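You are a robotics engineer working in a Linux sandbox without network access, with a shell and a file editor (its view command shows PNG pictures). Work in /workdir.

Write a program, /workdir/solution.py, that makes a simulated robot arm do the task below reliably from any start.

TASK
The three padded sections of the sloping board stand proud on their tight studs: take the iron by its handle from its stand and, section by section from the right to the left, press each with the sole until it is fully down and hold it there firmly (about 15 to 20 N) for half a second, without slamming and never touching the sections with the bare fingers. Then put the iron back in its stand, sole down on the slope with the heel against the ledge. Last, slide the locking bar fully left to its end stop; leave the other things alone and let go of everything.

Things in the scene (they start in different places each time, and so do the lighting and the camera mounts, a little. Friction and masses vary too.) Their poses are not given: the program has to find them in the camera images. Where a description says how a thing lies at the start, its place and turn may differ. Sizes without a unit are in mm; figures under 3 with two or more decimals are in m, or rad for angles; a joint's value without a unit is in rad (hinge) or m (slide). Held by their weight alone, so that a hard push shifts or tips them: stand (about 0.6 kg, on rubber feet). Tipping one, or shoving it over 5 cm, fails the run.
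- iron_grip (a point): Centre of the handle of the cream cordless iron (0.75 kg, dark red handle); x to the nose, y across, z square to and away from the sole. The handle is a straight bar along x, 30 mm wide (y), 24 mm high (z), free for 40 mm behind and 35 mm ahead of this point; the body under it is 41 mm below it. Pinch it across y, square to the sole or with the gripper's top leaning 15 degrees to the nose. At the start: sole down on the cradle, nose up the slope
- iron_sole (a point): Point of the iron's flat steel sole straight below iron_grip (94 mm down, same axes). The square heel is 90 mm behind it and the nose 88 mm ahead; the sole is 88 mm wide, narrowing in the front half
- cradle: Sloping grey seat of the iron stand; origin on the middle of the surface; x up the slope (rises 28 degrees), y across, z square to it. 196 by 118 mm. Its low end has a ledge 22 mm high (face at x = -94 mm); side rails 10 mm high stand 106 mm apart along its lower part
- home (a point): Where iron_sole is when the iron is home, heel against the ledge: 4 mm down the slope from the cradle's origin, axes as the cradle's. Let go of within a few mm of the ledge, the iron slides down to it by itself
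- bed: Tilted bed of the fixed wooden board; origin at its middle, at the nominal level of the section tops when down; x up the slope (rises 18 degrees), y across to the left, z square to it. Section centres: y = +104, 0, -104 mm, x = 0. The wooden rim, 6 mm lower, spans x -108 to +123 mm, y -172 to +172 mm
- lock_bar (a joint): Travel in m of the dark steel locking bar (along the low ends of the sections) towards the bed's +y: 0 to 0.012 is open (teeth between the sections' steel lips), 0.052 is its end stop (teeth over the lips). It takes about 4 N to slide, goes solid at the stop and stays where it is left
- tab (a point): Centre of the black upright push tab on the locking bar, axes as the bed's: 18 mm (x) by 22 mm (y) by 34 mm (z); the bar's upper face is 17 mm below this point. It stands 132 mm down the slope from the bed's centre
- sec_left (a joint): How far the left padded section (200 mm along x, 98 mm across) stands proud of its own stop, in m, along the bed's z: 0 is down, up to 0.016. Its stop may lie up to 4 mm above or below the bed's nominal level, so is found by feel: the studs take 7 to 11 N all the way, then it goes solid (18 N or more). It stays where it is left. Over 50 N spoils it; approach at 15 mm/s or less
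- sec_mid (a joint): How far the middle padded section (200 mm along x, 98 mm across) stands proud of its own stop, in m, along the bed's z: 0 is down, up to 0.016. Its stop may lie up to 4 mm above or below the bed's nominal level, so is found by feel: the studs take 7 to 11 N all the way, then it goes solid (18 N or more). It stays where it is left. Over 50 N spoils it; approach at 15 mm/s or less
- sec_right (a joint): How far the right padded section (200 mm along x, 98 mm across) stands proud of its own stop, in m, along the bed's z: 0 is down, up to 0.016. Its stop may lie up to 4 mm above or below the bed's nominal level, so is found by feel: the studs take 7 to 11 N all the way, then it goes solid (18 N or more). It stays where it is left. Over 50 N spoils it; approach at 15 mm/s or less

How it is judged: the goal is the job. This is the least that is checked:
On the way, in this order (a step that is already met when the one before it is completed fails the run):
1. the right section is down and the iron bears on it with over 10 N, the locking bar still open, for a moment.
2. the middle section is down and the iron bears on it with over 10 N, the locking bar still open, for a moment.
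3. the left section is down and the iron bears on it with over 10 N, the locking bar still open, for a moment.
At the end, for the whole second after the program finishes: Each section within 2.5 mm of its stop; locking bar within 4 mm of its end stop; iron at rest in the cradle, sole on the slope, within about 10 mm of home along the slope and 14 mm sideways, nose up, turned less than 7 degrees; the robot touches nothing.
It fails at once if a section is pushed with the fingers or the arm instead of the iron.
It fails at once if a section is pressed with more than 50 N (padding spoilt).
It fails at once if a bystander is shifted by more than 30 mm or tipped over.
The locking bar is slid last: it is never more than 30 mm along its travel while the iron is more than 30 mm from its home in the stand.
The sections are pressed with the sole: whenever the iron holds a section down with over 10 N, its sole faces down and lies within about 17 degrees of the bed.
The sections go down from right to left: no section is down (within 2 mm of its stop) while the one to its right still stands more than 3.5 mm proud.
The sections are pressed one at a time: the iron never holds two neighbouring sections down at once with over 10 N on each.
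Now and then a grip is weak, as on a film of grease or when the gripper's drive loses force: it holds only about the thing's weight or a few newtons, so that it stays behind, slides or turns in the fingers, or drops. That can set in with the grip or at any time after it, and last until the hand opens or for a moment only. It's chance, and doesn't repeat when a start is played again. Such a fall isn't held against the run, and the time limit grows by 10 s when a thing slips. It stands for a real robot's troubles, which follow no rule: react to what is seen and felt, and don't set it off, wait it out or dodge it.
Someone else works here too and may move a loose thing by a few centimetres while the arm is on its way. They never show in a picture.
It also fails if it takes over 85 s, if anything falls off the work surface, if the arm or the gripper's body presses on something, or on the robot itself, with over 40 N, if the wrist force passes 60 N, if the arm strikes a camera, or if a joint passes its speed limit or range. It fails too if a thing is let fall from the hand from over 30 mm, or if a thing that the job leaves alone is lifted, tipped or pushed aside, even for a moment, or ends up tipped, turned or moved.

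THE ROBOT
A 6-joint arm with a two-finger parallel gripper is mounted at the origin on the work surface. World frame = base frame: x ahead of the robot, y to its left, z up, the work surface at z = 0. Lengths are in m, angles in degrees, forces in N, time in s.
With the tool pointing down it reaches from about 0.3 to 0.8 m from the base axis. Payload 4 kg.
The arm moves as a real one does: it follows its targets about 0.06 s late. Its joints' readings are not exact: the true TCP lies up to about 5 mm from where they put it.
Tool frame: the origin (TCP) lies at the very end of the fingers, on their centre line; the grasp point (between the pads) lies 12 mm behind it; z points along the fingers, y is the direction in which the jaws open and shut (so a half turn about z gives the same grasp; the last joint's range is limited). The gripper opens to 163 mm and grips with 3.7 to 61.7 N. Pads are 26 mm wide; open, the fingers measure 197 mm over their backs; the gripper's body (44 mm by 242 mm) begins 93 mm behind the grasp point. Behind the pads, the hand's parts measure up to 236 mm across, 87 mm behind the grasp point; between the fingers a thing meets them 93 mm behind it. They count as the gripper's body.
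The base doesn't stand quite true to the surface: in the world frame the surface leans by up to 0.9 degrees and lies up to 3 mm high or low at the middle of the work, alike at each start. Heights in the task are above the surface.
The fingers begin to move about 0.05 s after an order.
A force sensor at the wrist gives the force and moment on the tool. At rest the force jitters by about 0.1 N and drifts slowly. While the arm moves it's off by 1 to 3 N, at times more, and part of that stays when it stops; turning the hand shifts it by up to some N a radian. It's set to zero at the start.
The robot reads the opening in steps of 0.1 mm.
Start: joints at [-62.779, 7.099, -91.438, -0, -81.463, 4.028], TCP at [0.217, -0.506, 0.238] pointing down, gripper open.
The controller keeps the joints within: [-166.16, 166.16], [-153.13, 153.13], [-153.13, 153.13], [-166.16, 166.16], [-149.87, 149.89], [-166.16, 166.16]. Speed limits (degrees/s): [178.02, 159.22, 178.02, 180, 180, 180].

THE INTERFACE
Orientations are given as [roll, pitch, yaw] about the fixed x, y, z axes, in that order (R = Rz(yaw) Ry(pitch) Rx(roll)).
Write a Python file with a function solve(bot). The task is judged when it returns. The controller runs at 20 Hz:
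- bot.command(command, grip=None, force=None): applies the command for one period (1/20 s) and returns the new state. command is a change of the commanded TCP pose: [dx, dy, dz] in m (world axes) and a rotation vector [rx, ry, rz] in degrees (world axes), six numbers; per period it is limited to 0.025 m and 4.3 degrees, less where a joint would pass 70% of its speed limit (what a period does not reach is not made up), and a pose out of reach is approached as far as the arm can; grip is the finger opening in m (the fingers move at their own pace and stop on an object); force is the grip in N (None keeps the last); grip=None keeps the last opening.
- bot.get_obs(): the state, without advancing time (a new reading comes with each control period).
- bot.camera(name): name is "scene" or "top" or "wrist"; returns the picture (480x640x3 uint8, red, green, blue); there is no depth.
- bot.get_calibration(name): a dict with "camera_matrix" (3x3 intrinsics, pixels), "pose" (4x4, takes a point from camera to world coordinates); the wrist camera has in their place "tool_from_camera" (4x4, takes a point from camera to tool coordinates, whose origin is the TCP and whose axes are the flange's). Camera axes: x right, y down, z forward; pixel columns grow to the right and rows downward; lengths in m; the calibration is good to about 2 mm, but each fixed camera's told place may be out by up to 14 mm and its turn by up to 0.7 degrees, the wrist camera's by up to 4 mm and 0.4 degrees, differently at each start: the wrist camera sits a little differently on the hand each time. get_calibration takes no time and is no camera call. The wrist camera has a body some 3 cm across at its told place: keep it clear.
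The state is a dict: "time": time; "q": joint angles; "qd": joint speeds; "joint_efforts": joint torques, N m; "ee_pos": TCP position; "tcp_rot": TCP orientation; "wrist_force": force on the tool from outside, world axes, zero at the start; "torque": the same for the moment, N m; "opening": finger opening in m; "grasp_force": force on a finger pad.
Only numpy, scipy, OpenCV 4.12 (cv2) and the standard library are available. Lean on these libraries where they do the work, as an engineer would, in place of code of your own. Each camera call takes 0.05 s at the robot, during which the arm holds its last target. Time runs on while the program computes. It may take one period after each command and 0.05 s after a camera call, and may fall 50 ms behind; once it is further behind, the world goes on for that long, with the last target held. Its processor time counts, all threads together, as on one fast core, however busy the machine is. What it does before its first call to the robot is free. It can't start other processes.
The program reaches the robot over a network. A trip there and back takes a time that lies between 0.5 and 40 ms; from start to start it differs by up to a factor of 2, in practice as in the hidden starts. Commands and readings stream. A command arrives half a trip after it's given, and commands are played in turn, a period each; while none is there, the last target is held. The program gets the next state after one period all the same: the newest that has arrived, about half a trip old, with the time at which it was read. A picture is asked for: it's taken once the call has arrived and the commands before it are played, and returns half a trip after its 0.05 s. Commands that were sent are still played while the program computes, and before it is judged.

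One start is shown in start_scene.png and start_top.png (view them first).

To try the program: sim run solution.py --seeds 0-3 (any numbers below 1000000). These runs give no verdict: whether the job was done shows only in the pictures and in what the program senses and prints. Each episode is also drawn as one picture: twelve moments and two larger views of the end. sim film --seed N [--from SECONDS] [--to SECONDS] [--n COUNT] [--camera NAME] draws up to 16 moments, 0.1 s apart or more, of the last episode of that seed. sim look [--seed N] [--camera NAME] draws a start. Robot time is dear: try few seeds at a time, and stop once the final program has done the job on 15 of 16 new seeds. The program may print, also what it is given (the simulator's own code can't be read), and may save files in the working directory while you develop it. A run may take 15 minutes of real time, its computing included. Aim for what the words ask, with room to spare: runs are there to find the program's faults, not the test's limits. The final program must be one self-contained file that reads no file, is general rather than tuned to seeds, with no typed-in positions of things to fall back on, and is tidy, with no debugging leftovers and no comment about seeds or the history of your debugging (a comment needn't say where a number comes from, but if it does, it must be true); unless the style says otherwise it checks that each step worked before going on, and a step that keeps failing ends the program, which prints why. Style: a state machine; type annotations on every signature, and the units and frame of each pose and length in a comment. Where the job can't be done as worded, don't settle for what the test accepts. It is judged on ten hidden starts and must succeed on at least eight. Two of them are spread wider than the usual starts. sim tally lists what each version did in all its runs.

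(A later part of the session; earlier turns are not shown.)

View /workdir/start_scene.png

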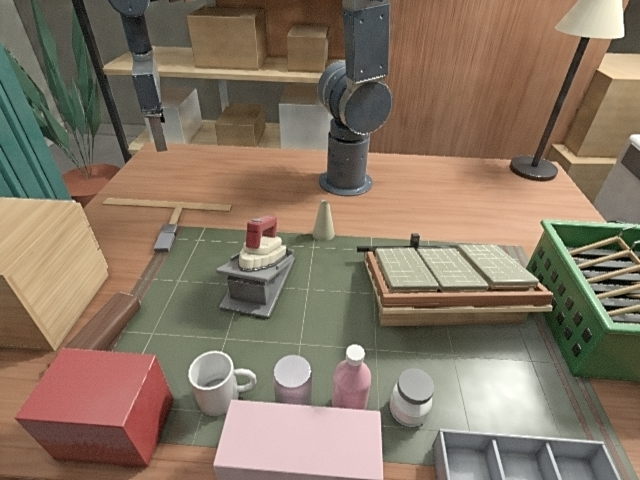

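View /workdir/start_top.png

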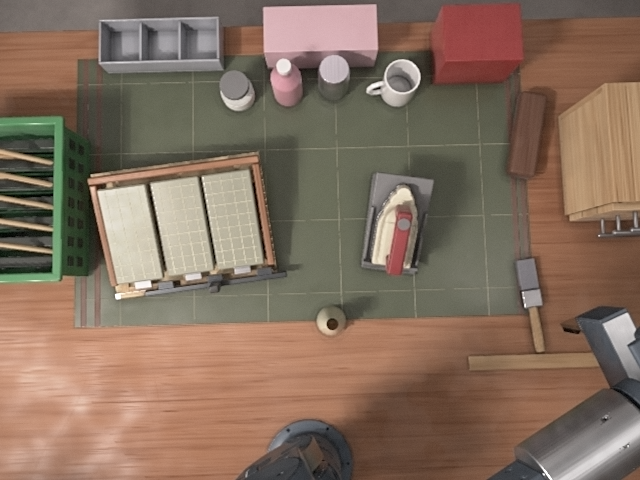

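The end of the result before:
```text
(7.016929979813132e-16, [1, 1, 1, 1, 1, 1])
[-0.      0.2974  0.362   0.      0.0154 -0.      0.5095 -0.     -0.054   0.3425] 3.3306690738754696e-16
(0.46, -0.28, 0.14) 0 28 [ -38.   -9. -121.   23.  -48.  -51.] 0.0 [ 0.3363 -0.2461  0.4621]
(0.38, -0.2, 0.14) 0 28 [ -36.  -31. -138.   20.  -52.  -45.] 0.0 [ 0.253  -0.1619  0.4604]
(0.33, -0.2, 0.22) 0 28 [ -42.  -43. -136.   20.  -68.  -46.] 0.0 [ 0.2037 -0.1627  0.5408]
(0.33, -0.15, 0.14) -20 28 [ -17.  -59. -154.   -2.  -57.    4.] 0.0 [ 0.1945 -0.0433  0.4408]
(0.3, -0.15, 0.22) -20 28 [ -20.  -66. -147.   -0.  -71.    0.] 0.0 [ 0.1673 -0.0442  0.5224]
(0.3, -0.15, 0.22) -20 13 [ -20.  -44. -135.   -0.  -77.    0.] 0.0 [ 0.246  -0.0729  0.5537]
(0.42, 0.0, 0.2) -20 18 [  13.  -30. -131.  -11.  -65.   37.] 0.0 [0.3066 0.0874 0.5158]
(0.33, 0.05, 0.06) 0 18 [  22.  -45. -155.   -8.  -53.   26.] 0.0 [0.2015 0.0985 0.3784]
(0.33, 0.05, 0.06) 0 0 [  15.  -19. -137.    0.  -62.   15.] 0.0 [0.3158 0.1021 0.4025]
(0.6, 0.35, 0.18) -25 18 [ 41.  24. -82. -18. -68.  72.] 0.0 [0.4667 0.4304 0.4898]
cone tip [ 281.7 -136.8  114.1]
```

```bash
cd /workdir; python3 -c "
import cv2,numpy as np,pickle
r=pickle.load(open('data/p1.pkl','rb'))
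rows=[]
for i in (0,8,10):
    l=np.log(cv2.GaussianBlur(r[i]['im'].astype(np.float32),(0,0),1)+12)
    rows.append(np.hstack([np.clip(128+g*(l@np.float32(w)),0,255) for w,g in (((1,-1,0),200),((1,0,-1),500),((0,-1,1),700))]))
cv2.imwrite('m1.png',np.vstack(rows).astype(np.uint8))
for i,pts in ((0,[(438,265),(418,250),(410,195),(230,210),(250,150),(470,50),(510,170),(273,95),(300,300),(300,400)]),(8,[(280,300),(300,300),(320,160),(380,300),(380,120),(440,200),(560,100)]),(10,[(200,200),(300,112),(300,378)])):
    print([(p,r[i]['im'][p[1]-1:p[1]+2,p[0]-1:p[0]+2].mean((0,1)).round().astype(int).tolist()) for p in pts])
"
```

View /workdir/m1.png

```text
[((438, 265), [173, 80, 82]), ((418, 250), [250, 245, 230]), ((410, 195), [165, 163, 162]), ((230, 210), [220, 216, 193]), ((250, 150), [95, 89, 75]), ((470, 50), [190, 102, 100]), ((510, 170), [119, 89, 75]), ((273, 95), [225, 169, 179]), ((300, 300), [114, 116, 102]), ((300, 400), [211, 155, 122])]
[((280, 300), [134, 71, 73]), ((300, 300), [70, 37, 35]), ((320, 160), [224, 216, 199]), ((380, 300), [106, 100, 89]), ((380, 120), [138, 137, 138]), ((440, 200), [70, 69, 69]), ((560, 100), [80, 82, 73])]
[((200, 200), [161, 159, 145]), ((300, 112), [155, 118, 97]), ((300, 378), [65, 62, 63])]
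```

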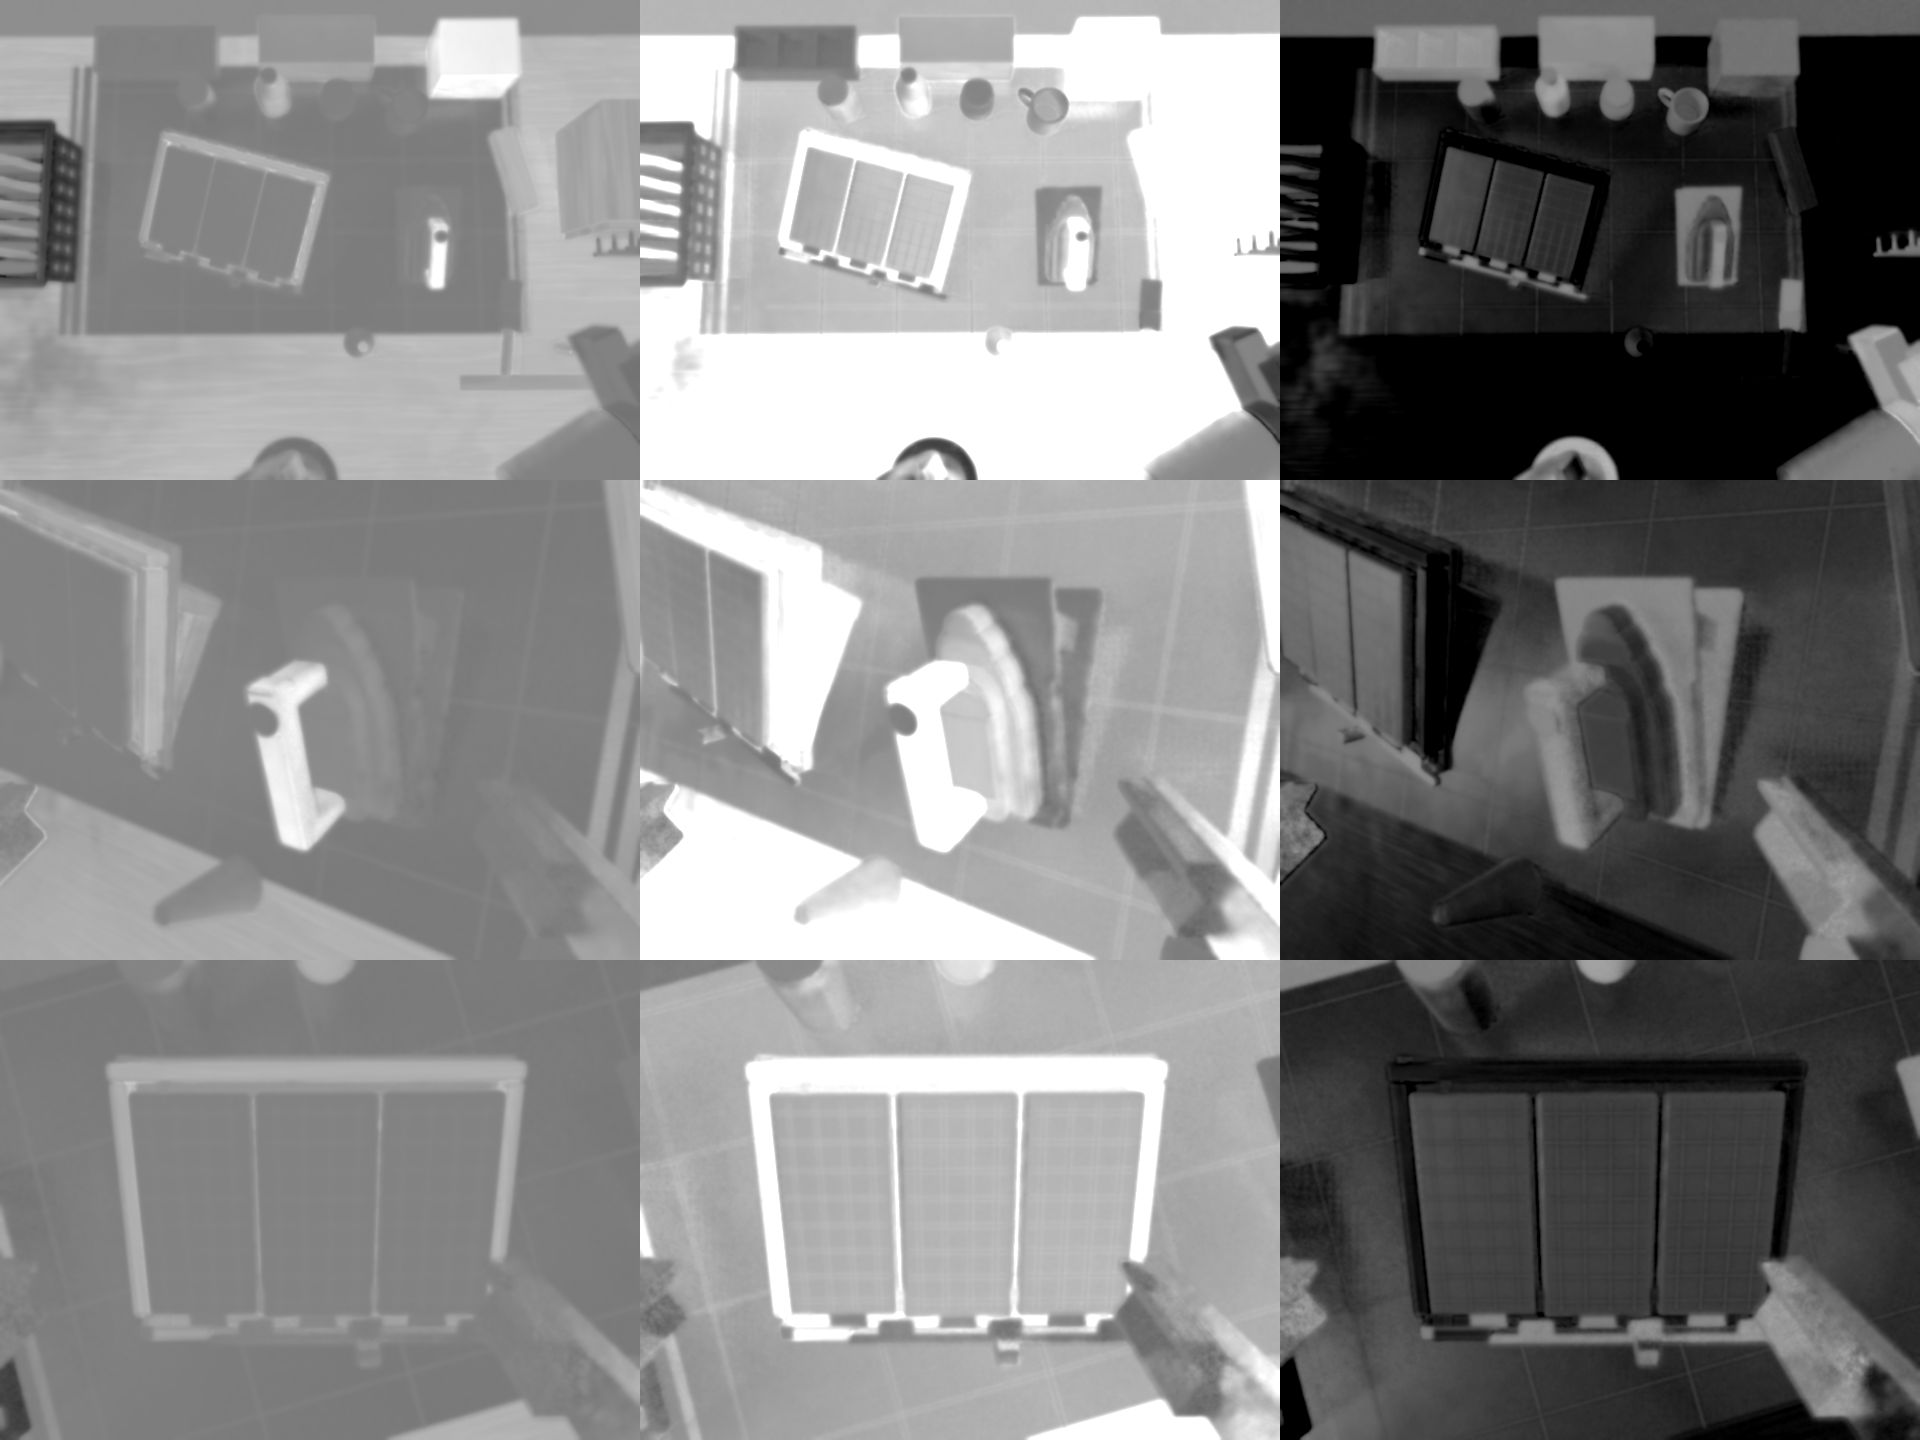

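```bash
cd /workdir; cat > dev/vis.py <<'E'
from __future__ import annotations

import itertools
from dataclasses import dataclass, field
from enum import Enum, auto
from typing import Any, Callable, Iterable, Sequence

import cv2
import numpy as np
from scipy.optimize import least_squares
from scipy.spatial.transform import Rotation

cv2.setNumThreads(1)

Array = np.ndarray
Pose = np.ndarray  # 4x4, m; takes a point from the named frame to its parent (world unless said)
MM = 1e-3


# ---------------------------------------------------------------- geometry

def make_pose(xyz: Sequence[float] = (0.0, 0.0, 0.0), yaw: float = 0.0, rise: float = 0.0,
              roll: float = 0.0) -> Pose:
    """Pose at xyz (m, parent frame) whose x axis has the given heading and rise (degrees)."""
    pose = np.eye(4)
    pose[:3, :3] = Rotation.from_euler("ZYX", [yaw, -rise, roll], degrees=True).as_matrix()
    pose[:3, 3] = xyz
    return pose


def transform(pose: Pose, points: Array) -> Array:
    """Points (m) from the pose's own frame to its parent frame."""
    return points @ pose[:3, :3].T + pose[:3, 3]


def displaced(pose: Pose, step: Array) -> Pose:
    """The pose shifted by step[:3] (m) and turned about its origin by step[3:] (degrees), parent axes."""
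    moved = pose.copy()
    moved[:3, 3] += step[:3]
    moved[:3, :3] = Rotation.from_rotvec(step[3:6], degrees=True).as_matrix() @ pose[:3, :3]
    return moved


def step_between(start: Pose, goal: Pose) -> Array:
    """The step (m, degrees; parent axes) that `displaced` needs to take start to goal."""
    turn = Rotation.from_matrix(goal[:3, :3] @ start[:3, :3].T).as_rotvec(degrees=True)
    return np.r_[goal[:3, 3] - start[:3, 3], turn]


def gap(a: Pose, b: Pose) -> tuple[float, float]:
    """Distance (m) and angle (degrees) between two poses of one parent frame."""
    step = step_between(a, b)
    return float(np.linalg.norm(step[:3])), float(np.linalg.norm(step[3:]))


def heading(pose: Pose) -> float:
    """Direction of the pose's x axis about the world's z axis, degrees."""
    return float(np.degrees(np.arctan2(pose[1, 0], pose[0, 0])))


# ---------------------------------------------------------------- shape models

@dataclass(frozen=True)
class Cue:
    """How a part stands out: `weights` on log(R, G, B) rise by about `contrast` going into it."""
    weights: tuple[float, float, float]
    contrast: float


RED = Cue((1.0, -1.0, 0.0), 0.45)
NOT_RED = Cue((-1.0, 1.0, 0.0), 0.45)
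CREAM = Cue((0.8, 0.3, -0.7), 0.25)
GREY = Cue((0.0, -1.0, 1.0), 0.08)
WOOD = Cue((1.0, -1.0, 0.0), 0.22)
NOT_WOOD = Cue((-1.0, 1.0, 0.0), 0.22)
BRIGHT = Cue((0.5, 0.5, 0.0), 0.12)


@dataclass(frozen=True)
class Part:
    """A convex solid, or a thin bright line if it has two vertices (m, model frame)."""
    vertices: Array
    cue: Cue
    slide: int = -1  # index of the model's sliding axis that carries the part, -1 if none


@dataclass(frozen=True)
class Model:
    """Parts in front-to-back order, and the unit axes (model frame) along which some slide."""
    parts: tuple[Part, ...]
    axes: Array = field(default_factory=lambda: np.zeros((0, 3)))


def box(x: Sequence[float], y: Sequence[float], z: Sequence[float], bevel: float = 0.0) -> Array:
    """Vertices (m) of a box given by its ranges and edge bevel in mm."""
    low, high = np.array([x, y, z], float).T
    signs = np.array(list(itertools.product((-1.0, 1.0), repeat=3)))
    core = (low + high) / 2 + signs * ((high - low) / 2 - bevel)
    return np.unique(np.vstack([core + signs * axis * bevel for axis in np.eye(3)]), axis=0) * MM


def drum(x: float, radius: float, z: Sequence[float]) -> Array:
    """Vertices (m) of an upright cylinder on the x axis, given in mm."""
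    angles = np.linspace(0.0, 2 * np.pi, 24, endpoint=False)
    return np.array([(x + radius * np.cos(a), radius * np.sin(a), h) for a in angles for h in z]) * MM


def iron_model(p=None) -> Model:
    d=dict(dx=40,dr=12,dz=109,hx0=-70,hx1=60,hb=3,r0=-72,r1=-48,rw=15,f0=38,f1=60,fw=14,fs=4,rs=0,bw=42,bz0=5,bz=28,bx=-89,uw=31,ux=-86,c1=0,c2=28,c3=52,c4=72,q2=34,q3=24,q4=14);d.update(p or {})
    g=type('g',(),d)
    front=box((g.f0,g.f1),(-g.fw,g.fw),(45,100),g.hb);front[:,0]+=(0.1-front[:,2])/0.055*g.fs*MM
    rear=box((g.r0,g.r1),(-g.rw,g.rw),(48,100),g.hb);rear[:,0]+=(0.1-rear[:,2])/0.055*g.rs*MM
    m=Model((Part(drum(g.dx,g.dr,(106,g.dz)),NOT_RED),
        Part(box((g.hx0,g.hx1),(-15,15),(82,106),g.hb),RED),Part(front,RED),Part(rear,RED),
        Part(box((g.bx,g.c1),(-g.bw,g.bw),(g.bz0,g.bz),2),CREAM),Part(box((g.ux,15),(-g.uw,g.uw),(g.bz,53),4),CREAM),
        *[Part(drum(x,r,(g.bz0,g.bz)),CREAM) for x,r in ((g.c1,g.bw),(g.c2,g.q2),(g.c3,g.q3),(g.c4,g.q4))]))
    return m,d

def stand_model(p=None):
    d=dict(t=6,rx=26,ry=59,lx=-102,ly=59,bx0=-100,bx1=95,by=60,bz0=-62,bz1=-55);d.update(p or {})
    g=type('g',(),d)
    base=transform(make_pose(rise=-28),box((g.bx0,g.bx1),(-g.by,g.by),(g.bz0,g.bz1)))
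    return Model((Part(box((-98,98),(-59,59),(-g.t,0)),GREY),Part(box((-94,g.rx),(-g.ry,g.ry),(0,10)),GREY),
        Part(box((g.lx,-94),(-g.ly,g.ly),(0,22)),GREY),Part(base,GREY))),d

def board_model(p=None):
    d=dict(gy=11,gx=12,st=10,rz=-26,bx0=-108,bx1=123,by=170,bz=-40,sw=49,sl=100);d.update(p or {})
    g=type('g',(),d)
    parts=[]
    for k,c in enumerate((-104,0,104)):
        parts+=[Part(np.array([(x*g.gx,c-42,0),(x*g.gx,c+42,0)])*MM,BRIGHT,k) for x in range(-7,8,2)]
        parts+=[Part(np.array([(-92,c+y*g.gy,0),(92,c+y*g.gy,0)])*MM,BRIGHT,k) for y in range(-3,4,2)]
    for k,c in enumerate((-104,0,104)):
        parts.append(Part(box((-g.sl,g.sl),(c-g.sw,c+g.sw),(-g.st,0),2),NOT_WOOD,k))
    parts+=[Part(box((-108,123),(-172,172),(g.rz,-6),1),WOOD)]
    return Model(tuple(parts),np.array([(0,0,1.)]*3)),d


# ---------------------------------------------------------------- vision

class View:
    """One picture with its camera pose (world); `hidden` marks pixels to be ignored."""

    def __init__(self, image: Array, matrix: Array, pose: Pose) -> None:
        self.log = cv2.log(cv2.GaussianBlur(image.astype(np.float32), (0, 0), 0.8) + 20.0)
        self.matrix = matrix
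        self.pose = pose
        self.from_world = np.linalg.inv(pose)
        self.hidden = np.zeros(image.shape[:2], np.uint8)

    def project(self, points: Array) -> Array:
        """Pixels of world points (m)."""
        rays = transform(self.from_world, points) @ self.matrix.T
        return rays[:, :2] / np.maximum(rays[:, 2:], 0.02)

    def at_height(self, pixel: Array, z: float) -> Array:
        """The world point (m) at height z (m) that shows at a pixel."""
        ray = self.pose[:3, :3] @ np.linalg.solve(self.matrix, np.r_[pixel, 1.0])
        return self.pose[:3, 3] + ray * (z - self.pose[2, 3]) / ray[2]

    def hide(self, solids: Iterable[Array], margin: int = 8) -> None:
        """Ignore what convex solids (world vertices, m) cover, with a margin in pixels."""
        for vertices in solids:
            hull = cv2.convexHull(self.project(vertices).astype(np.int32))
            cv2.fillConvexPoly(self.hidden, hull, 1)
            cv2.polylines(self.hidden, [hull], True, 1, 2 * margin)

    def shows(self, pixels: Array) -> Array:
        """Which pixels lie inside the picture and are not hidden."""
        size = np.array(self.hidden.shape[::-1])
        col, row = np.clip(pixels, 0, size - 1).astype(int).T
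        return np.all((pixels > 4) & (pixels < size - 5), axis=1) & (self.hidden[row, col] == 0)


@dataclass
class Marks:
    """Samples along the outlines that a model should show in a view."""
    points: Array  # m, model frame, with the sliding parts at zero
    pixels: Array
    normals: Array  # unit, in the picture, pointing into the part
    part: Array  # index into the model's parts

    def where(self, keep: Array) -> Marks:
        """The marks that a mask selects."""
        return Marks(self.points[keep], self.pixels[keep], self.normals[keep], self.part[keep])


@dataclass
class Fit:
    """Where a model is, and how well the pictures agree."""
    pose: Pose  # world
    slides: Array  # m, along the model's sliding axes
    support: float = 0.0  # share of the visible marks that lie on a matching edge
    seen: int = 0  # number of such marks


def outline(model: Model, at: Fit, view: View, spacing: float) -> Marks:
    """Marks every `spacing` pixels along the lines and the uncovered silhouettes of the parts."""
    shifts = np.vstack([model.axes * at.slides[:, None], np.zeros(3)])
    pieces, hulls = [], {}
    for index, part in enumerate(model.parts):
        pixels = view.project(transform(at.pose, part.vertices + shifts[part.slide]))
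        solid = len(pixels) > 2
        order = cv2.convexHull(pixels.astype(np.float32), returnPoints=False)[:, 0] if solid else np.arange(2)
        order = np.r_[order, order[0]] if solid else order
        sides = np.diff(pixels[order], axis=0)
        lengths = np.linalg.norm(sides, axis=1) + 1e-9
        normals = sides[:, ::-1] * (-1.0, 1.0) / lengths[:, None]
        run = np.r_[0.0, np.cumsum(lengths)]
        along = np.arange(spacing / 2, min(run[-1], 4000.0), spacing)
        points = np.column_stack([np.interp(along, run, axis) for axis in part.vertices[order].T])
        pieces.append((points, view.project(transform(at.pose, points + shifts[part.slide])),
                       normals[np.searchsorted(run, along) - 1], np.full(len(along), index)))
        if solid:
            hulls[index] = normals, np.sum(normals * pixels[order[:-1]], axis=1)
    marks = Marks(*(np.concatenate(column) for column in zip(*pieces)))
    outside = marks.pixels - 1.5 * marks.normals
    covered = np.zeros(len(outside), bool)
    for index, (normals, offsets) in hulls.items():
        behind = np.array([other > index or (other < index and part.cue == model.parts[index].cue)
                           for other, part in enumerate(model.parts)])
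        covered |= behind[marks.part] & np.all(outside @ normals.T > offsets, axis=1)
    return marks.where(~covered)


def edge_offsets(model: Model, marks: Marks, view: View, reach: int) -> tuple[Array, Array]:
    """Per mark: pixels along its normal to the best edge within reach, and whether it is a clear one."""
    steps = np.arange(-reach - 3, reach + 4)
    grid = (marks.pixels[:, None] + steps[None, :, None] * marks.normals[:, None]).astype(np.float32)
    across = (marks.normals[:, None, ::-1] * (-1.5, 1.5)).astype(np.float32)
    colours = sum(cv2.remap(view.log, grid + side * across, None, cv2.INTER_LINEAR,
                            borderMode=cv2.BORDER_REPLICATE) for side in (-1, 0, 1)) / 3
    weights = np.array([np.divide(part.cue.weights, part.cue.contrast) for part in model.parts])
    profile = np.einsum("nsc,nc->ns", colours, weights[marks.part])
    is_line = np.array([len(part.vertices) == 2 for part in model.parts])[marks.part, None]
    response = np.where(is_line, 2 * profile[:, 2:-2] - profile[:, 4:] - profile[:, :-4],
                        profile[:, 4:] - profile[:, :-4])
    best = 1 + np.argmax(response[:, 1:-1] * (1 - 0.4 * (steps[3:-3] / reach) ** 2), axis=1)
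    before, peak, after = (response[np.arange(len(best)), best + k] for k in (-1, 0, 1))
    fraction = np.clip(0.5 * (after - before) / np.maximum(2 * peak - before - after, 1e-6), -1, 1)
    return steps[2:-2][best] + fraction, peak > 0.3


def refine(model: Model, start: Fit, views: Sequence[View], sigma: Sequence[float],
           reaches: Sequence[int] = (14, 8, 5, 3), spacing: float = 7.0) -> Fit:
    """Fit a model to the edges of the views.

    sigma says how far to trust the start: shift (m) and turn (degrees) in world axes, then slides (m).
    """
    sigma = np.asarray(sigma, float)
    carried = np.vstack([model.axes, np.zeros(3)])
    slide_of = np.array([part.slide for part in model.parts])

    def state(x: Array) -> Fit:
        return Fit(displaced(start.pose, x[:6] * sigma[:6]), start.slides + x[6:] * sigma[6:])

    def misses(x: Array, matches: list[tuple[View, Marks, Array]]) -> Array:
        at = state(x)
        shifts = carried * np.r_[at.slides, 0.0][:, None]
        return np.concatenate([
            np.sum((view.project(transform(at.pose, marks.points + shifts[slide_of[marks.part]]))
                    - marks.pixels) * marks.normals, axis=1) - offsets for view, marks, offsets in matches])

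    x = np.zeros(len(sigma))
    for reach in reaches:
        matches, visible = [], 0
        for view in views:
            marks = outline(model, state(x), view, spacing)
            marks = marks.where(view.shows(marks.pixels))
            if len(marks.part):
                offsets, clear = edge_offsets(model, marks, view, reach)
                matches.append((view, marks.where(clear), offsets[clear]))
                visible += len(clear)
        if sum(len(offsets) for _, _, offsets in matches) < 12:
            return Fit(start.pose, start.slides)
        scale = reach / 4
        x = least_squares(lambda x: np.r_[misses(x, matches) / scale, x], x,
                          loss="soft_l1", max_nfev=6, xtol=1e-3, ftol=1e-3).x
    fit = state(x)
    fit.seen = int(np.sum(np.abs(misses(x, matches)) < 1.5))
    fit.support = fit.seen / visible
    return fit


def sweep(model: Model, start: Fit, view: View, turns: Iterable[float], reach: float, shrink: int) -> Fit:
    """Best level shift (up to `reach` pixels) and turn (degrees about world z) of a model in a view.

    The picture is searched at 1/shrink of its size.
    """
    small = cv2.resize(view.log, None, fx=1 / shrink, fy=1 / shrink, interpolation=cv2.INTER_AREA)
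    visible = view.hidden[shrink // 2::shrink, shrink // 2::shrink, None] == 0
    fields = {}
    for cue in {part.cue for part in model.parts}:
        channel = cv2.GaussianBlur(small @ np.float32(cue.weights), (0, 0), 1.0) / cue.contrast
        slope = np.dstack([cv2.Sobel(channel, -1, *order, ksize=1) for order in ((1, 0), (0, 1))])
        fields[cue] = visible * slope / np.maximum(np.linalg.norm(slope, axis=2, keepdims=True), 0.5)
    pad = int(reach / shrink)
    best = Fit(start.pose, start.slides, -1.0)
    for turn in turns:
        at = Fit(displaced(start.pose, np.array([0, 0, 0, 0, 0, turn])), start.slides)
        marks = outline(model, at, view, 1.5 * shrink)
        marks = marks.where(np.all(np.abs(marks.pixels - view.matrix[:2, 2]) < 500, axis=1))
        if not len(marks.part):
            continue
        cells = np.round((marks.pixels + 0.5) / shrink - 0.5).astype(int)
        low, size = cells.min(axis=0), np.ptp(cells, axis=0) + 1
        to_window = np.float32([[1, 0, pad - low[0]], [0, 1, pad - low[1]]])
        score = 0.0
        for cue, slopes in fields.items():
            mine = np.array([part.cue == cue for part in model.parts])[marks.part]
            template = np.zeros((size[1], size[0], 2), np.float32)
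            np.add.at(template, tuple((cells[mine] - low).T[::-1]), marks.normals[mine])
            window = cv2.warpAffine(slopes, to_window, tuple(size + 2 * pad), flags=cv2.INTER_NEAREST)
            score = score + cv2.matchTemplate(window, template, cv2.TM_CCORR) / len(cells)
        _, top, _, where = cv2.minMaxLoc(score)
        if top > best.support:
            anchor = transform(at.pose, marks.points.mean(axis=0, keepdims=True))
            pixel = view.project(anchor)[0] + (np.array(where) - pad) * shrink
            at.pose[:3, 3] += view.at_height(pixel, anchor[0, 2]) - anchor[0]
            best = Fit(at.pose, at.slides, top)
    return best
E
cat > dev/draw.py <<'E'
import cv2,numpy as np
def draw(V,im,items,s=2,crop=None):
    o=cv2.resize(np.ascontiguousarray(im[...,::-1]),None,fx=s,fy=s,interpolation=cv2.INTER_CUBIC)
    for model,fit,view in items:
        m=V.outline(model,fit,view,5);m=m.where(view.shows(m.pixels))
        if not len(m.part): continue
        off,cl=V.edge_offsets(model,m,view,4)
        for p,a,c in zip(m.pixels,off,cl):
            cv2.circle(o,tuple(np.round((p+.5)*s-.5).astype(int).tolist()),1,(0,255,0) if c and abs(a)<1.5 else (0,255,255) if c else (255,0,0),-1)
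    if crop: x,y,w,h=crop;o=o[y*s:(y+h)*s,x*s:(x+w)*s]
    return o
def sheet(ims,n,path):
    while len(ims)%n: ims=ims+[ims[0]*0]
    cv2.imwrite(path,np.vstack([np.hstack(ims[i:i+n]) for i in range(0,len(ims),n)]))
E
cat > dev/dims.py <<'E'
import sys,time,pickle;sys.path.insert(0,'dev')
import vis as V
from vis import *
from draw import *
np.set_printoptions(precision=1,suppress=True,linewidth=200)
r=pickle.load(open('data/p1.pkl','rb'))
def desc(f):
    e=Rotation.from_matrix(f.pose[:3,:3]).as_euler('ZYX',degrees=True);return f'{f.pose[:3,3]*1e3} {e} {f.slides*1e3} {f.support:.2f} {f.seen}'
def views(ids):
    vs=[]
    for i in ids:
        v=View(r[i]['im'],r[i]['K'],r[i]['T']);v.hidden[295:,470:]=1;v.hidden[295:,:55]=1;vs.append(v)
    return vs
def tune(mk,vs,fits,sig,keys,p=None,n=5,psig=4):
    m,d=mk(p);d0=dict(d)
    for it in range(n):
        m,d=mk(d);reach=6 if it<2 else 4
        fits=[refine(m,f,[v],sig,(8,5,3),4) for f,v in zip(fits,vs)]
        A=[];b=[]
        for j,(f,v) in enumerate(zip(fits,vs)):
            M=outline(m,f,v,3);M=M.where(v.shows(M.pixels));off,c=edge_offsets(m,M,v,reach);M=M.where(c);off=off[c]
            def sd(mm,ff):
                sh=np.vstack([mm.axes*ff.slides[:,None],np.zeros(3)]);out=np.zeros(len(off))
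                for k,pt in enumerate(mm.parts):
                    s=M.part==k;px=v.project(transform(ff.pose,pt.vertices+sh[pt.slide]))
                    out[s]=(M.normals[s]@px.T).min(1)
                return out
            s0=sd(m,f);J=np.zeros((len(off),len(keys)+len(sig)*len(vs)))
            for a,k in enumerate(keys): J[:,a]=(sd(mk({**d,k:d[k]+.2})[0],f)-s0)/.2
            for a in range(len(sig)):
                x=np.zeros(len(sig));x[a]=sig[a]*.01;J[:,len(keys)+j*len(sig)+a]=(sd(m,Fit(displaced(f.pose,x[:6]),f.slides+x[6:]))-s0)/.01
            w=1/np.sqrt(1+(off/1.5)**2);A.append(J*w[:,None]);b.append(off*w)
        A=np.vstack(A);b=np.concatenate(b);reg=np.r_[np.ones(len(keys))*3/psig,np.ones(len(sig)*len(vs))*3]
        x=np.linalg.lstsq(np.vstack([A,np.diag(reg)]),np.r_[b,np.zeros(len(reg))],rcond=None)[0]
        d={**d,**{k:round(float(d[k]+x[a]),1) for a,k in enumerate(keys)}}
    print(d);[print(desc(f)) for f in fits];return mk(d)[0],fits
if __name__=='__main__':
    ids=[3,4,5,6,7,8,9];vs=views(ids)
    C=make_pose((.508,-.277,.065),1.1,28);I=C@make_pose((-.004,0,0))
    sig=[.005]*3+[.5]*3
    m,d=iron_model();mi,fi=tune(iron_model,vs,[Fit(I,np.zeros(0))]*7,sig,list(d),n=7)
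    vs2=views(ids)
    for v,f in zip(vs2,fi): v.hide([transform(f.pose,p.vertices) for p in mi.parts],4)
    m,d=stand_model();ms,fs=tune(stand_model,vs2,[Fit(C,np.zeros(0))]*7,sig,list(d),n=7)
    for a,b in zip(fi,fs): print('iron in cradle',desc(Fit(np.linalg.inv(b.pose)@a.pose,np.zeros(0))))
    sheet([draw(V,r[i]['im'],[(mi,a,v),(ms,b,w)],2,(150,40,320,370)) for i,a,b,v,w in zip(ids,fi,fs,vs,vs2)][1:],3,'m1.png')
    ids=[10,11,12,13,14,15];vs=views(ids)
    B=make_pose((.5426,.1286,.0953),-14.7,18)@make_pose((0,0,-.012))
    mb,fb=tune(board_model,vs,[Fit(B,np.ones(3)*.012)]*6,sig+[.004]*3,['st','rz','sw','sl'])
    sheet([draw(V,r[i]['im'],[(mb,a,v)],1) for i,a,v in zip(ids,fb,vs)],3,'m2.png')
E
time python3 dev/dims.py
```

View /workdir/m1.png

View /workdir/m2.png

```text
{'dx': 41.2, 'dr': 12.6, 'dz': 109.1, 'hx0': -76.7, 'hx1': 62.6, 'hb': 4.4, 'r0': -74.5, 'r1': -50.0, 'rw': 15.8, 'f0': 43.1, 'f1': 63.2, 'fw': 15.2, 'fs': -3.2, 'rs': -5.3, 'bw': 43.3, 'bz0': 6.3, 'bz': 28.2, 'bx': -93.1, 'uw': 31.5, 'ux': -81.4, 'c1': -0.3, 'c2': 28.7, 'c3': 53.8, 'c4': 75.2, 'q2': 36.4, 'q3': 26.5, 'q4': 15.5}
[ 501.8 -277.7   49.8] [  0.6 -28.    1.1] [] 0.96 319
[ 509.7 -277.7   50.8] [  0.9 -27.5   0.9] [] 0.96 367
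[ 496.4 -277.8   53.2] [  0.4 -28.4   1.3] [] 0.95 269
[ 503.6 -269.3   52.8] [  0.2 -28.6   0.6] [] 0.90 238
[ 503.8 -267.2   56. ] [ -0.  -29.    0.1] [] 0.87 221
[ 502.7 -270.4   52.8] [  0.3 -28.6   0.1] [] 0.88 226
[ 498.9 -286.9   50.8] [  0.6 -27.5   1.9] [] 0.94 242
{'t': 11.3, 'rx': 24.8, 'ry': 59.8, 'lx': -104.8, 'ly': 59.6, 'bx0': -106.3, 'bx1': 102.2, 'by': 59.0, 'bz0': -67.3, 'bz1': -49.6}
[ 507.4 -277.4   63.4] [  0.5 -29.5   1.2] [] 0.99 166
[ 509.1 -277.9   63.7] [  1.  -28.7   0.6] [] 0.98 209
[ 506.6 -277.4   64.1] [  0.3 -30.    1.3] [] 0.94 154
[ 510.  -273.5   62.8] [  0.9 -29.8  -0.6] [] 0.99 140
[ 510.5 -269.2   63.2] [  2.1 -30.4  -4.7] [] 0.99 143
[ 508.7 -275.1   62.9] [  1.  -29.5  -0.9] [] 1.00 134
[ 505.2 -281.1   60.9] [  0.6 -28.8   1.7] [] 0.99 134
iron in cradle [-11.5  -0.5  -9. ] [ 0.   1.5 -0.1] [] 0.00 0
iron in cradle [ -5.7   0.  -11.6] [-0.1  1.2  0.3] [] 0.00 0
iron in cradle [-14.3  -0.4  -4.3] [0.  1.6 0.1] [] 0.00 0
iron in cradle [-10.4   4.4  -5.4] [-0.6  1.2  0.9] [] 0.00 0
iron in cradle [-9.3  2.4 -2.6] [-1.7  1.5  3.8] [] 0.00 0
iron in cradle [-10.1   4.8  -5.7] [-0.6  1.   0.7] [] 0.00 0
iron in cradle [-10.4  -5.9  -5.6] [-0.1  1.3  0.1] [] 0.00 0
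{'gy': 11, 'gx': 12, 'st': 13.6, 'rz': -30.5, 'bx0': -108, 'bx1': 123, 'by': 170, 'bz': -40, 'sw': 49.0, 'sl': 99.6}
[542.9 129.6  93.3] [-14.9 -17.7   0.5] [ 7.8 10.1  6. ] 0.87 1713
[543.3 127.2  91. ] [-14.9 -17.1   0. ] [ 8.3 10.2  6.2] 0.88 1743
[543.2 130.5  94. ] [-15.  -17.3   0.7] [ 8.3 10.2  6.9] 0.91 1618
[544.3 126.6  95.5] [-15.  -17.1   0.5] [7.  8.6 4.7] 0.88 1769
[544.9 126.4  94.6] [-15.1 -17.    0.2] [ 8.5 10.3  6.9] 0.85 1477
[544.5 128.3  90.4] [-15.  -17.5   0.3] [ 9.7 12.8  8.8] 0.85 1706

real	0m4.631s
user	0m11.393s
sys	0m0.192s
```

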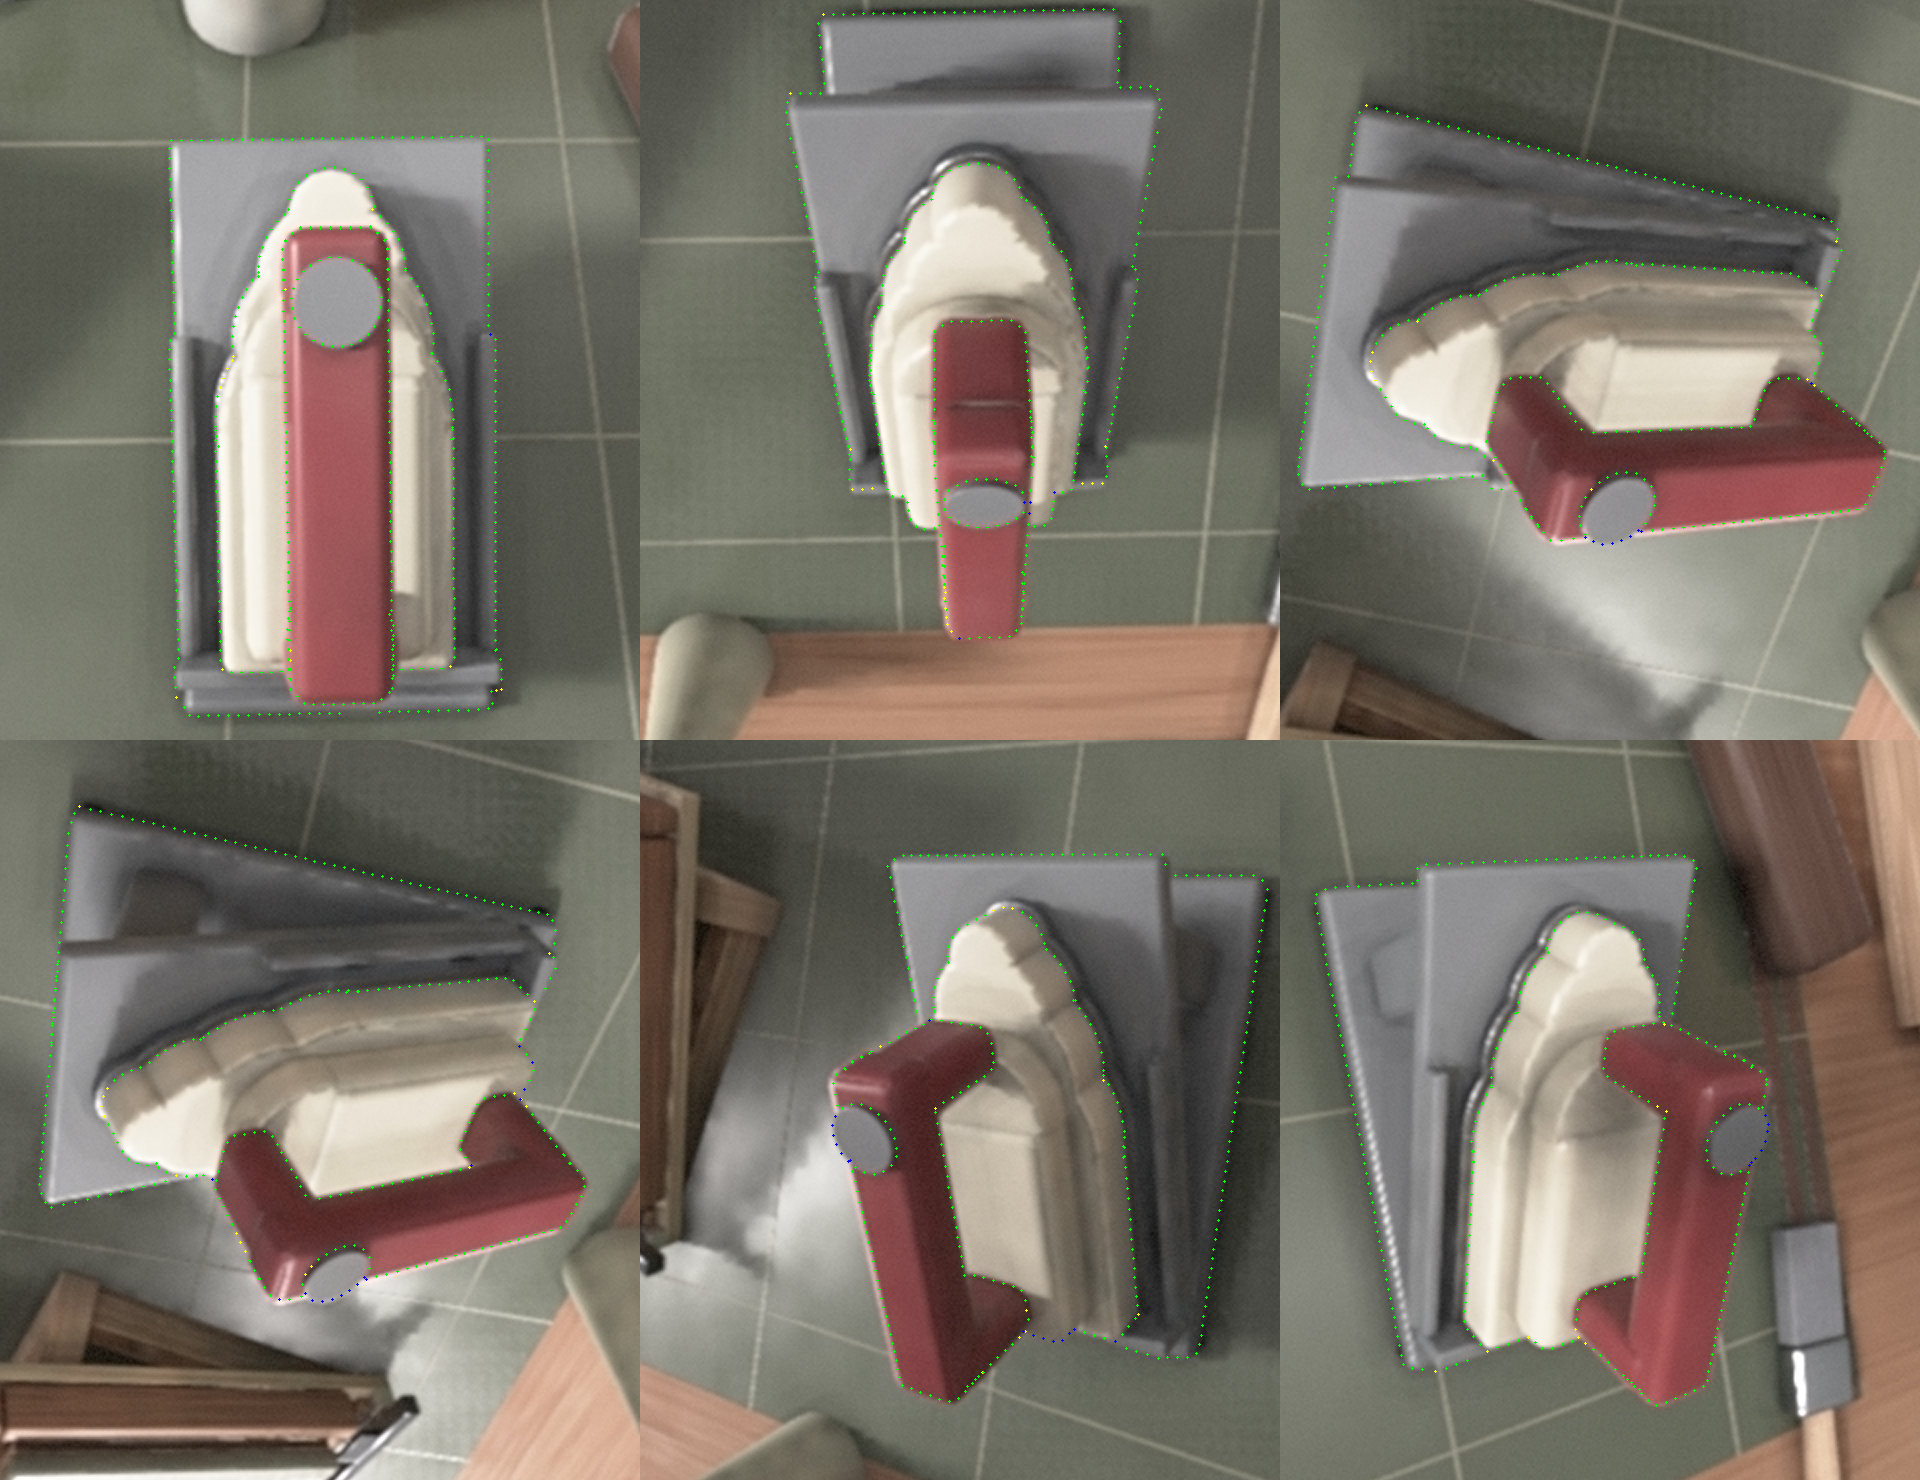

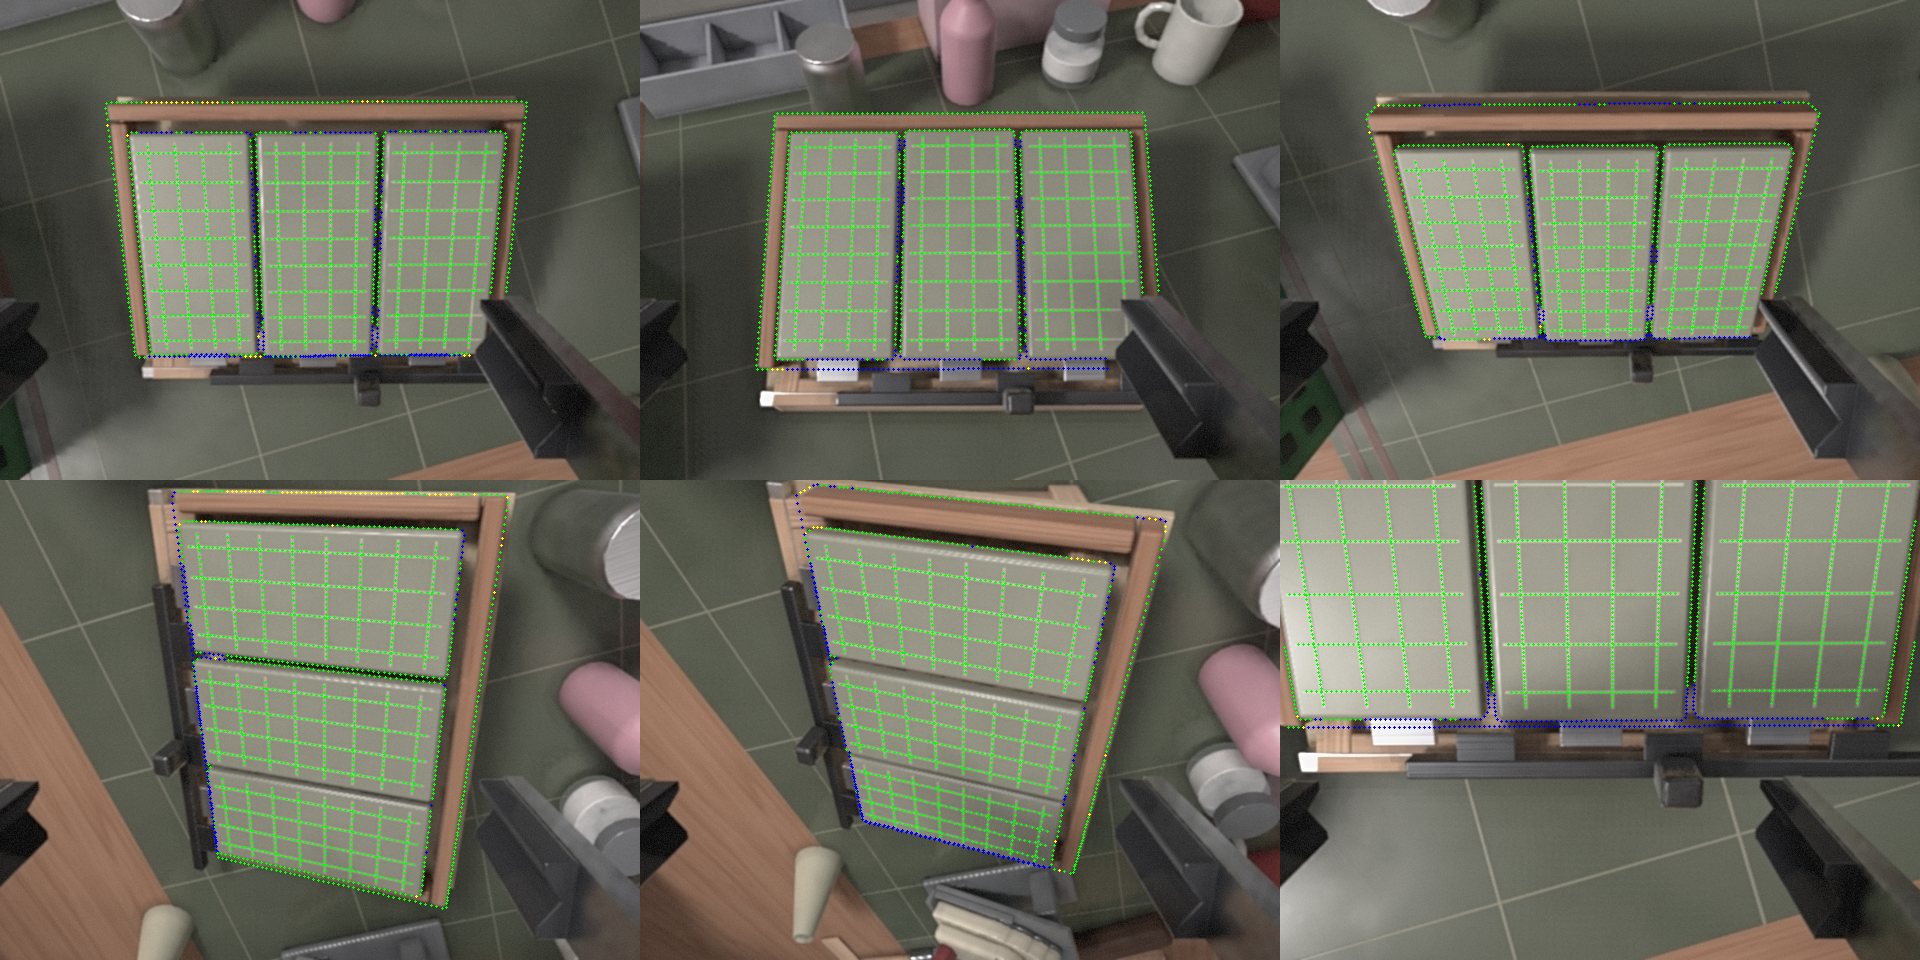

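```bash
cd /workdir; export OPENBLAS_NUM_THREADS=1; cat > dev/bundle.py <<'E'
import sys;sys.path.insert(0,'dev')
from dims import *
ids=[3,4,5,6,7,8,9,10,11,12,13,14,15];vs=views(ids);T0=[v.pose.copy() for v in vs];H0=[v.hidden.copy() for v in vs]
di=iron_model({'dx': 40, 'dr': 12.2, 'dz': 109.1, 'hx0': -74, 'hx1': 60.6, 'hb': 4.2, 'r0': -72, 'r1': -48.5, 'rw': 15.4, 'f0': 41.8, 'f1': 61, 'fw': 14.8, 'fs': -3, 'rs': -5, 'bw': 42, 'bz0': 6, 'bz': 28, 'bx': -90, 'uw': 30.5, 'ux': -80, 'c1': 0, 'c2': 28, 'c3': 52, 'c4': 73, 'q2': 35.3, 'q3': 25.7, 'q4': 15})[1]
ds=stand_model({'t': 10, 'rx': 24.8, 'ry': 59.8, 'lx': -104.8, 'ly': 59.6, 'bx0': -106.3, 'bx1': 102.2, 'by': 59.0, 'bz0': -62, 'bz1': -49.6})[1]
db=board_model({'st':13,'rz':-30})[1]
P={};S={}
def add(n,v,s): P[n]=v;S[n]=s
for k,v in di.items(): add('i'+k,v,3)
for k,v in ds.items(): add('s'+k,v,3)
for k in('st','rz','gx','gy'): add('b'+k,db[k],3 if k[0]!='g' else .1)
for n,st,sr in [('he',3,.3),('C',10,2),('B',10,2)]+[(f'v{j}_',.7,.08) for j in range(len(ids))]:
    for a in range(6): add(f'{n}{a}',0.,st if a<3 else sr)
for a in range(3): add(f'S{a}',9.,5)
add('Iy',0.,2);add('Iw',0.,1)
P0=dict(P);keys=list(P)
def vec(P,n): return np.array([P[f'{n}{a}'] for a in range(6)])*[MM,MM,MM,1,1,1]
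def scene(P,j):
    cam=displaced(T0[j]@displaced(np.eye(4),vec(P,'he')),vec(P,f'v{j}_'))
    sub=lambda c:{k[1:]:v for k,v in P.items() if k[0]==c}
    C=displaced(make_pose((.508,-.277,.065),.7,28),vec(P,'C'))
    if j<7: return cam,[(iron_model(sub('i'))[0],Fit(C@make_pose((-.004,P['Iy']*MM,0),P['Iw']),np.zeros(0))),(stand_model(sub('s'))[0],Fit(C,np.zeros(0)))]
    return cam,[(board_model(sub('b'))[0],Fit(displaced(make_pose((.5435,.128,.093),-15,18),vec(P,'B')),np.array([P[f'S{a}'] for a in range(3)])*MM))]
def setcam(v,c): v.pose=c;v.from_world=np.linalg.inv(c)
for it,reach in enumerate((9,7,5,4,4,3,3)):
    A=[];b=[]
    for j,v in enumerate(vs):
        cam,obs=scene(P,j);setcam(v,cam);v.hidden=H0[j].copy();Ms=[]
        for m,f in obs:
            M=outline(m,f,v,4 if j<7 else 16);M=M.where(v.shows(M.pixels));off,c=edge_offsets(m,M,v,reach);Ms.append((M.where(c),off[c]))
            if j<7:v.hide([transform(f.pose,p.vertices) for p in m.parts],4)
        def sd(P):
            cam,obs=scene(P,j);setcam(v,cam);res=[]
            for (mm,ff),(M,off) in zip(obs,Ms):
                sh=np.vstack([mm.axes*ff.slides[:,None],np.zeros(3)]);out=np.zeros(len(off))
                for k,pt in enumerate(mm.parts):
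                    s=M.part==k;px=v.project(transform(ff.pose,pt.vertices+sh[pt.slide]))
                    if len(px)==2:
                        a,e=pt.vertices;t=(M.points[s]-pts0[k][0])@(e-a)/((e-a)@(e-a));out[s]=(M.normals[s]*v.project(transform(ff.pose,a+t[:,None]*(e-a)+sh[pt.slide]))).sum(1)
                    else: out[s]=(M.normals[s]@px.T).min(1)
                res.append(out)
            return np.concatenate(res)
        pts0=[p.vertices for p in obs[0][0].parts]
        s0=sd(P);off=np.concatenate([o for _,o in Ms]);J=np.zeros((len(off),len(keys)))
        for a,k in enumerate(keys):
            if k[0]=='v' and not k.startswith(f'v{j}_'): continue
            if (j<7 and k[0] in'bBS') or (j>=7 and k[0] in 'isCI'): continue
            J[:,a]=(sd({**P,k:P[k]+S[k]*.03})-s0)/.03
        w=1/np.sqrt(1+(off/1.5)**2)/2;A.append(J*w[:,None]);b.append(off*w)
    A=np.vstack(A);b=np.concatenate(b)
    x=np.linalg.lstsq(np.vstack([A,np.eye(len(keys))]),np.r_[b,[(P0[k]-P[k])/S[k] for k in keys]],rcond=None)[0]
    for a,k in enumerate(keys):P[k]+=x[a]*S[k]
    print(it,np.sqrt((b**2).mean())*2)
for c in 'isbhSI': print({k[1:]:round(float(v),2) for k,v in P.items() if k[0]==c})
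for j in (0,7):[print(desc(f)) for m,f in scene(P,j)[1]]
for j in range(13):print(vec(P,f'v{j}_')*[1e3,1e3,1e3,10,10,10])
pickle.dump([scene(P,j) for j in range(13)],open('data/bundle.pkl','wb'))
E
time python3 dev/bundle.py
```

```text
0 1.0688161969899588
1 0.6495780046971102
2 0.5622756290415267
3 0.5228280517715528
4 0.5231193382405741
5 0.5249739312289403
6 0.5323360635346275
{'dx': 41.17, 'dr': 12.18, 'dz': 108.68, 'hx0': -73.52, 'hx1': 61.57, 'hb': 5.33, 'r0': -71.06, 'r1': -48.06, 'rw': 15.32, 'f0': 41.84, 'f1': 62.37, 'fw': 14.75, 'fs': -4.21, 'rs': -5.39, 'bw': 41.71, 'bz0': 8.37, 'bz': 30.01, 'bx': -90.39, 'uw': 30.17, 'ux': -80.02, 'c1': -0.8, 'c2': 27.69, 'c3': 51.97, 'c4': 72.36, 'q2': 34.86, 'q3': 25.38, 'q4': 14.85}
{'t': 8.83, 'rx': 24.7, 'ry': 59.6, 'lx': -102.92, 'ly': 59.04, 'bx0': -106.27, 'bx1': 103.52, 'by': 59.64, 'bz0': -63.95, 'bz1': -53.77}
{'st': 13.48, 'rz': -31.27, 'gx': 12.01, 'gy': 11.01}
{'e0': -2.27, 'e1': -1.91, 'e2': -1.56, 'e3': 0.2, 'e4': 0.41, 'e5': 0.33}
{'0': 8.46, '1': 10.08, '2': 6.26}
{'y': -0.64, 'w': -1.03}
[ 507.  -280.2   64.1] [ -0.  -28.7   0.3] [] 0.00 0
[ 510.5 -279.5   66. ] [  1.2 -28.7  -0.2] [] 0.00 0
[546.6 128.5  93.9] [-15.  -17.5   0.3] [ 8.5 10.1  6.3] 0.00 0
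[-0.2 -0.9 -0.1 -0.7 -0.1 -0.7]
[-0.9 -0.5 -0.3 -0.8  0.5 -1.1]
[-0.  -0.9 -0.3 -0.8  0.  -0.2]
[-0.  -0.8  0.  -0.1 -0.7 -0.6]
[-0.2 -0.7  0.3 -0.6 -0.4 -0.8]
[-0.5 -0.8 -0.8 -0.5  0.5  0.3]
[ 1.1  0.1 -0.2 -0.4 -1.7 -0.2]
[ 0.5  0.1 -0.2  0.7 -0.1  1.2]
[ 0.4  1.6  0.3  1.1 -0.7  1.5]
[ 0.1 -0.2 -0.2 -0.1 -0.1  0. ]
[ 0.5 -0.7  0.3 -0.5  0.4  0.4]
[ 0.3 -0.4  0.3 -0.6  0.3  0.4]
[-0.1  0.5 -0.   0.2  0.   1.3]

real	0m5.626s
user	0m5.482s
sys	0m0.133s
```

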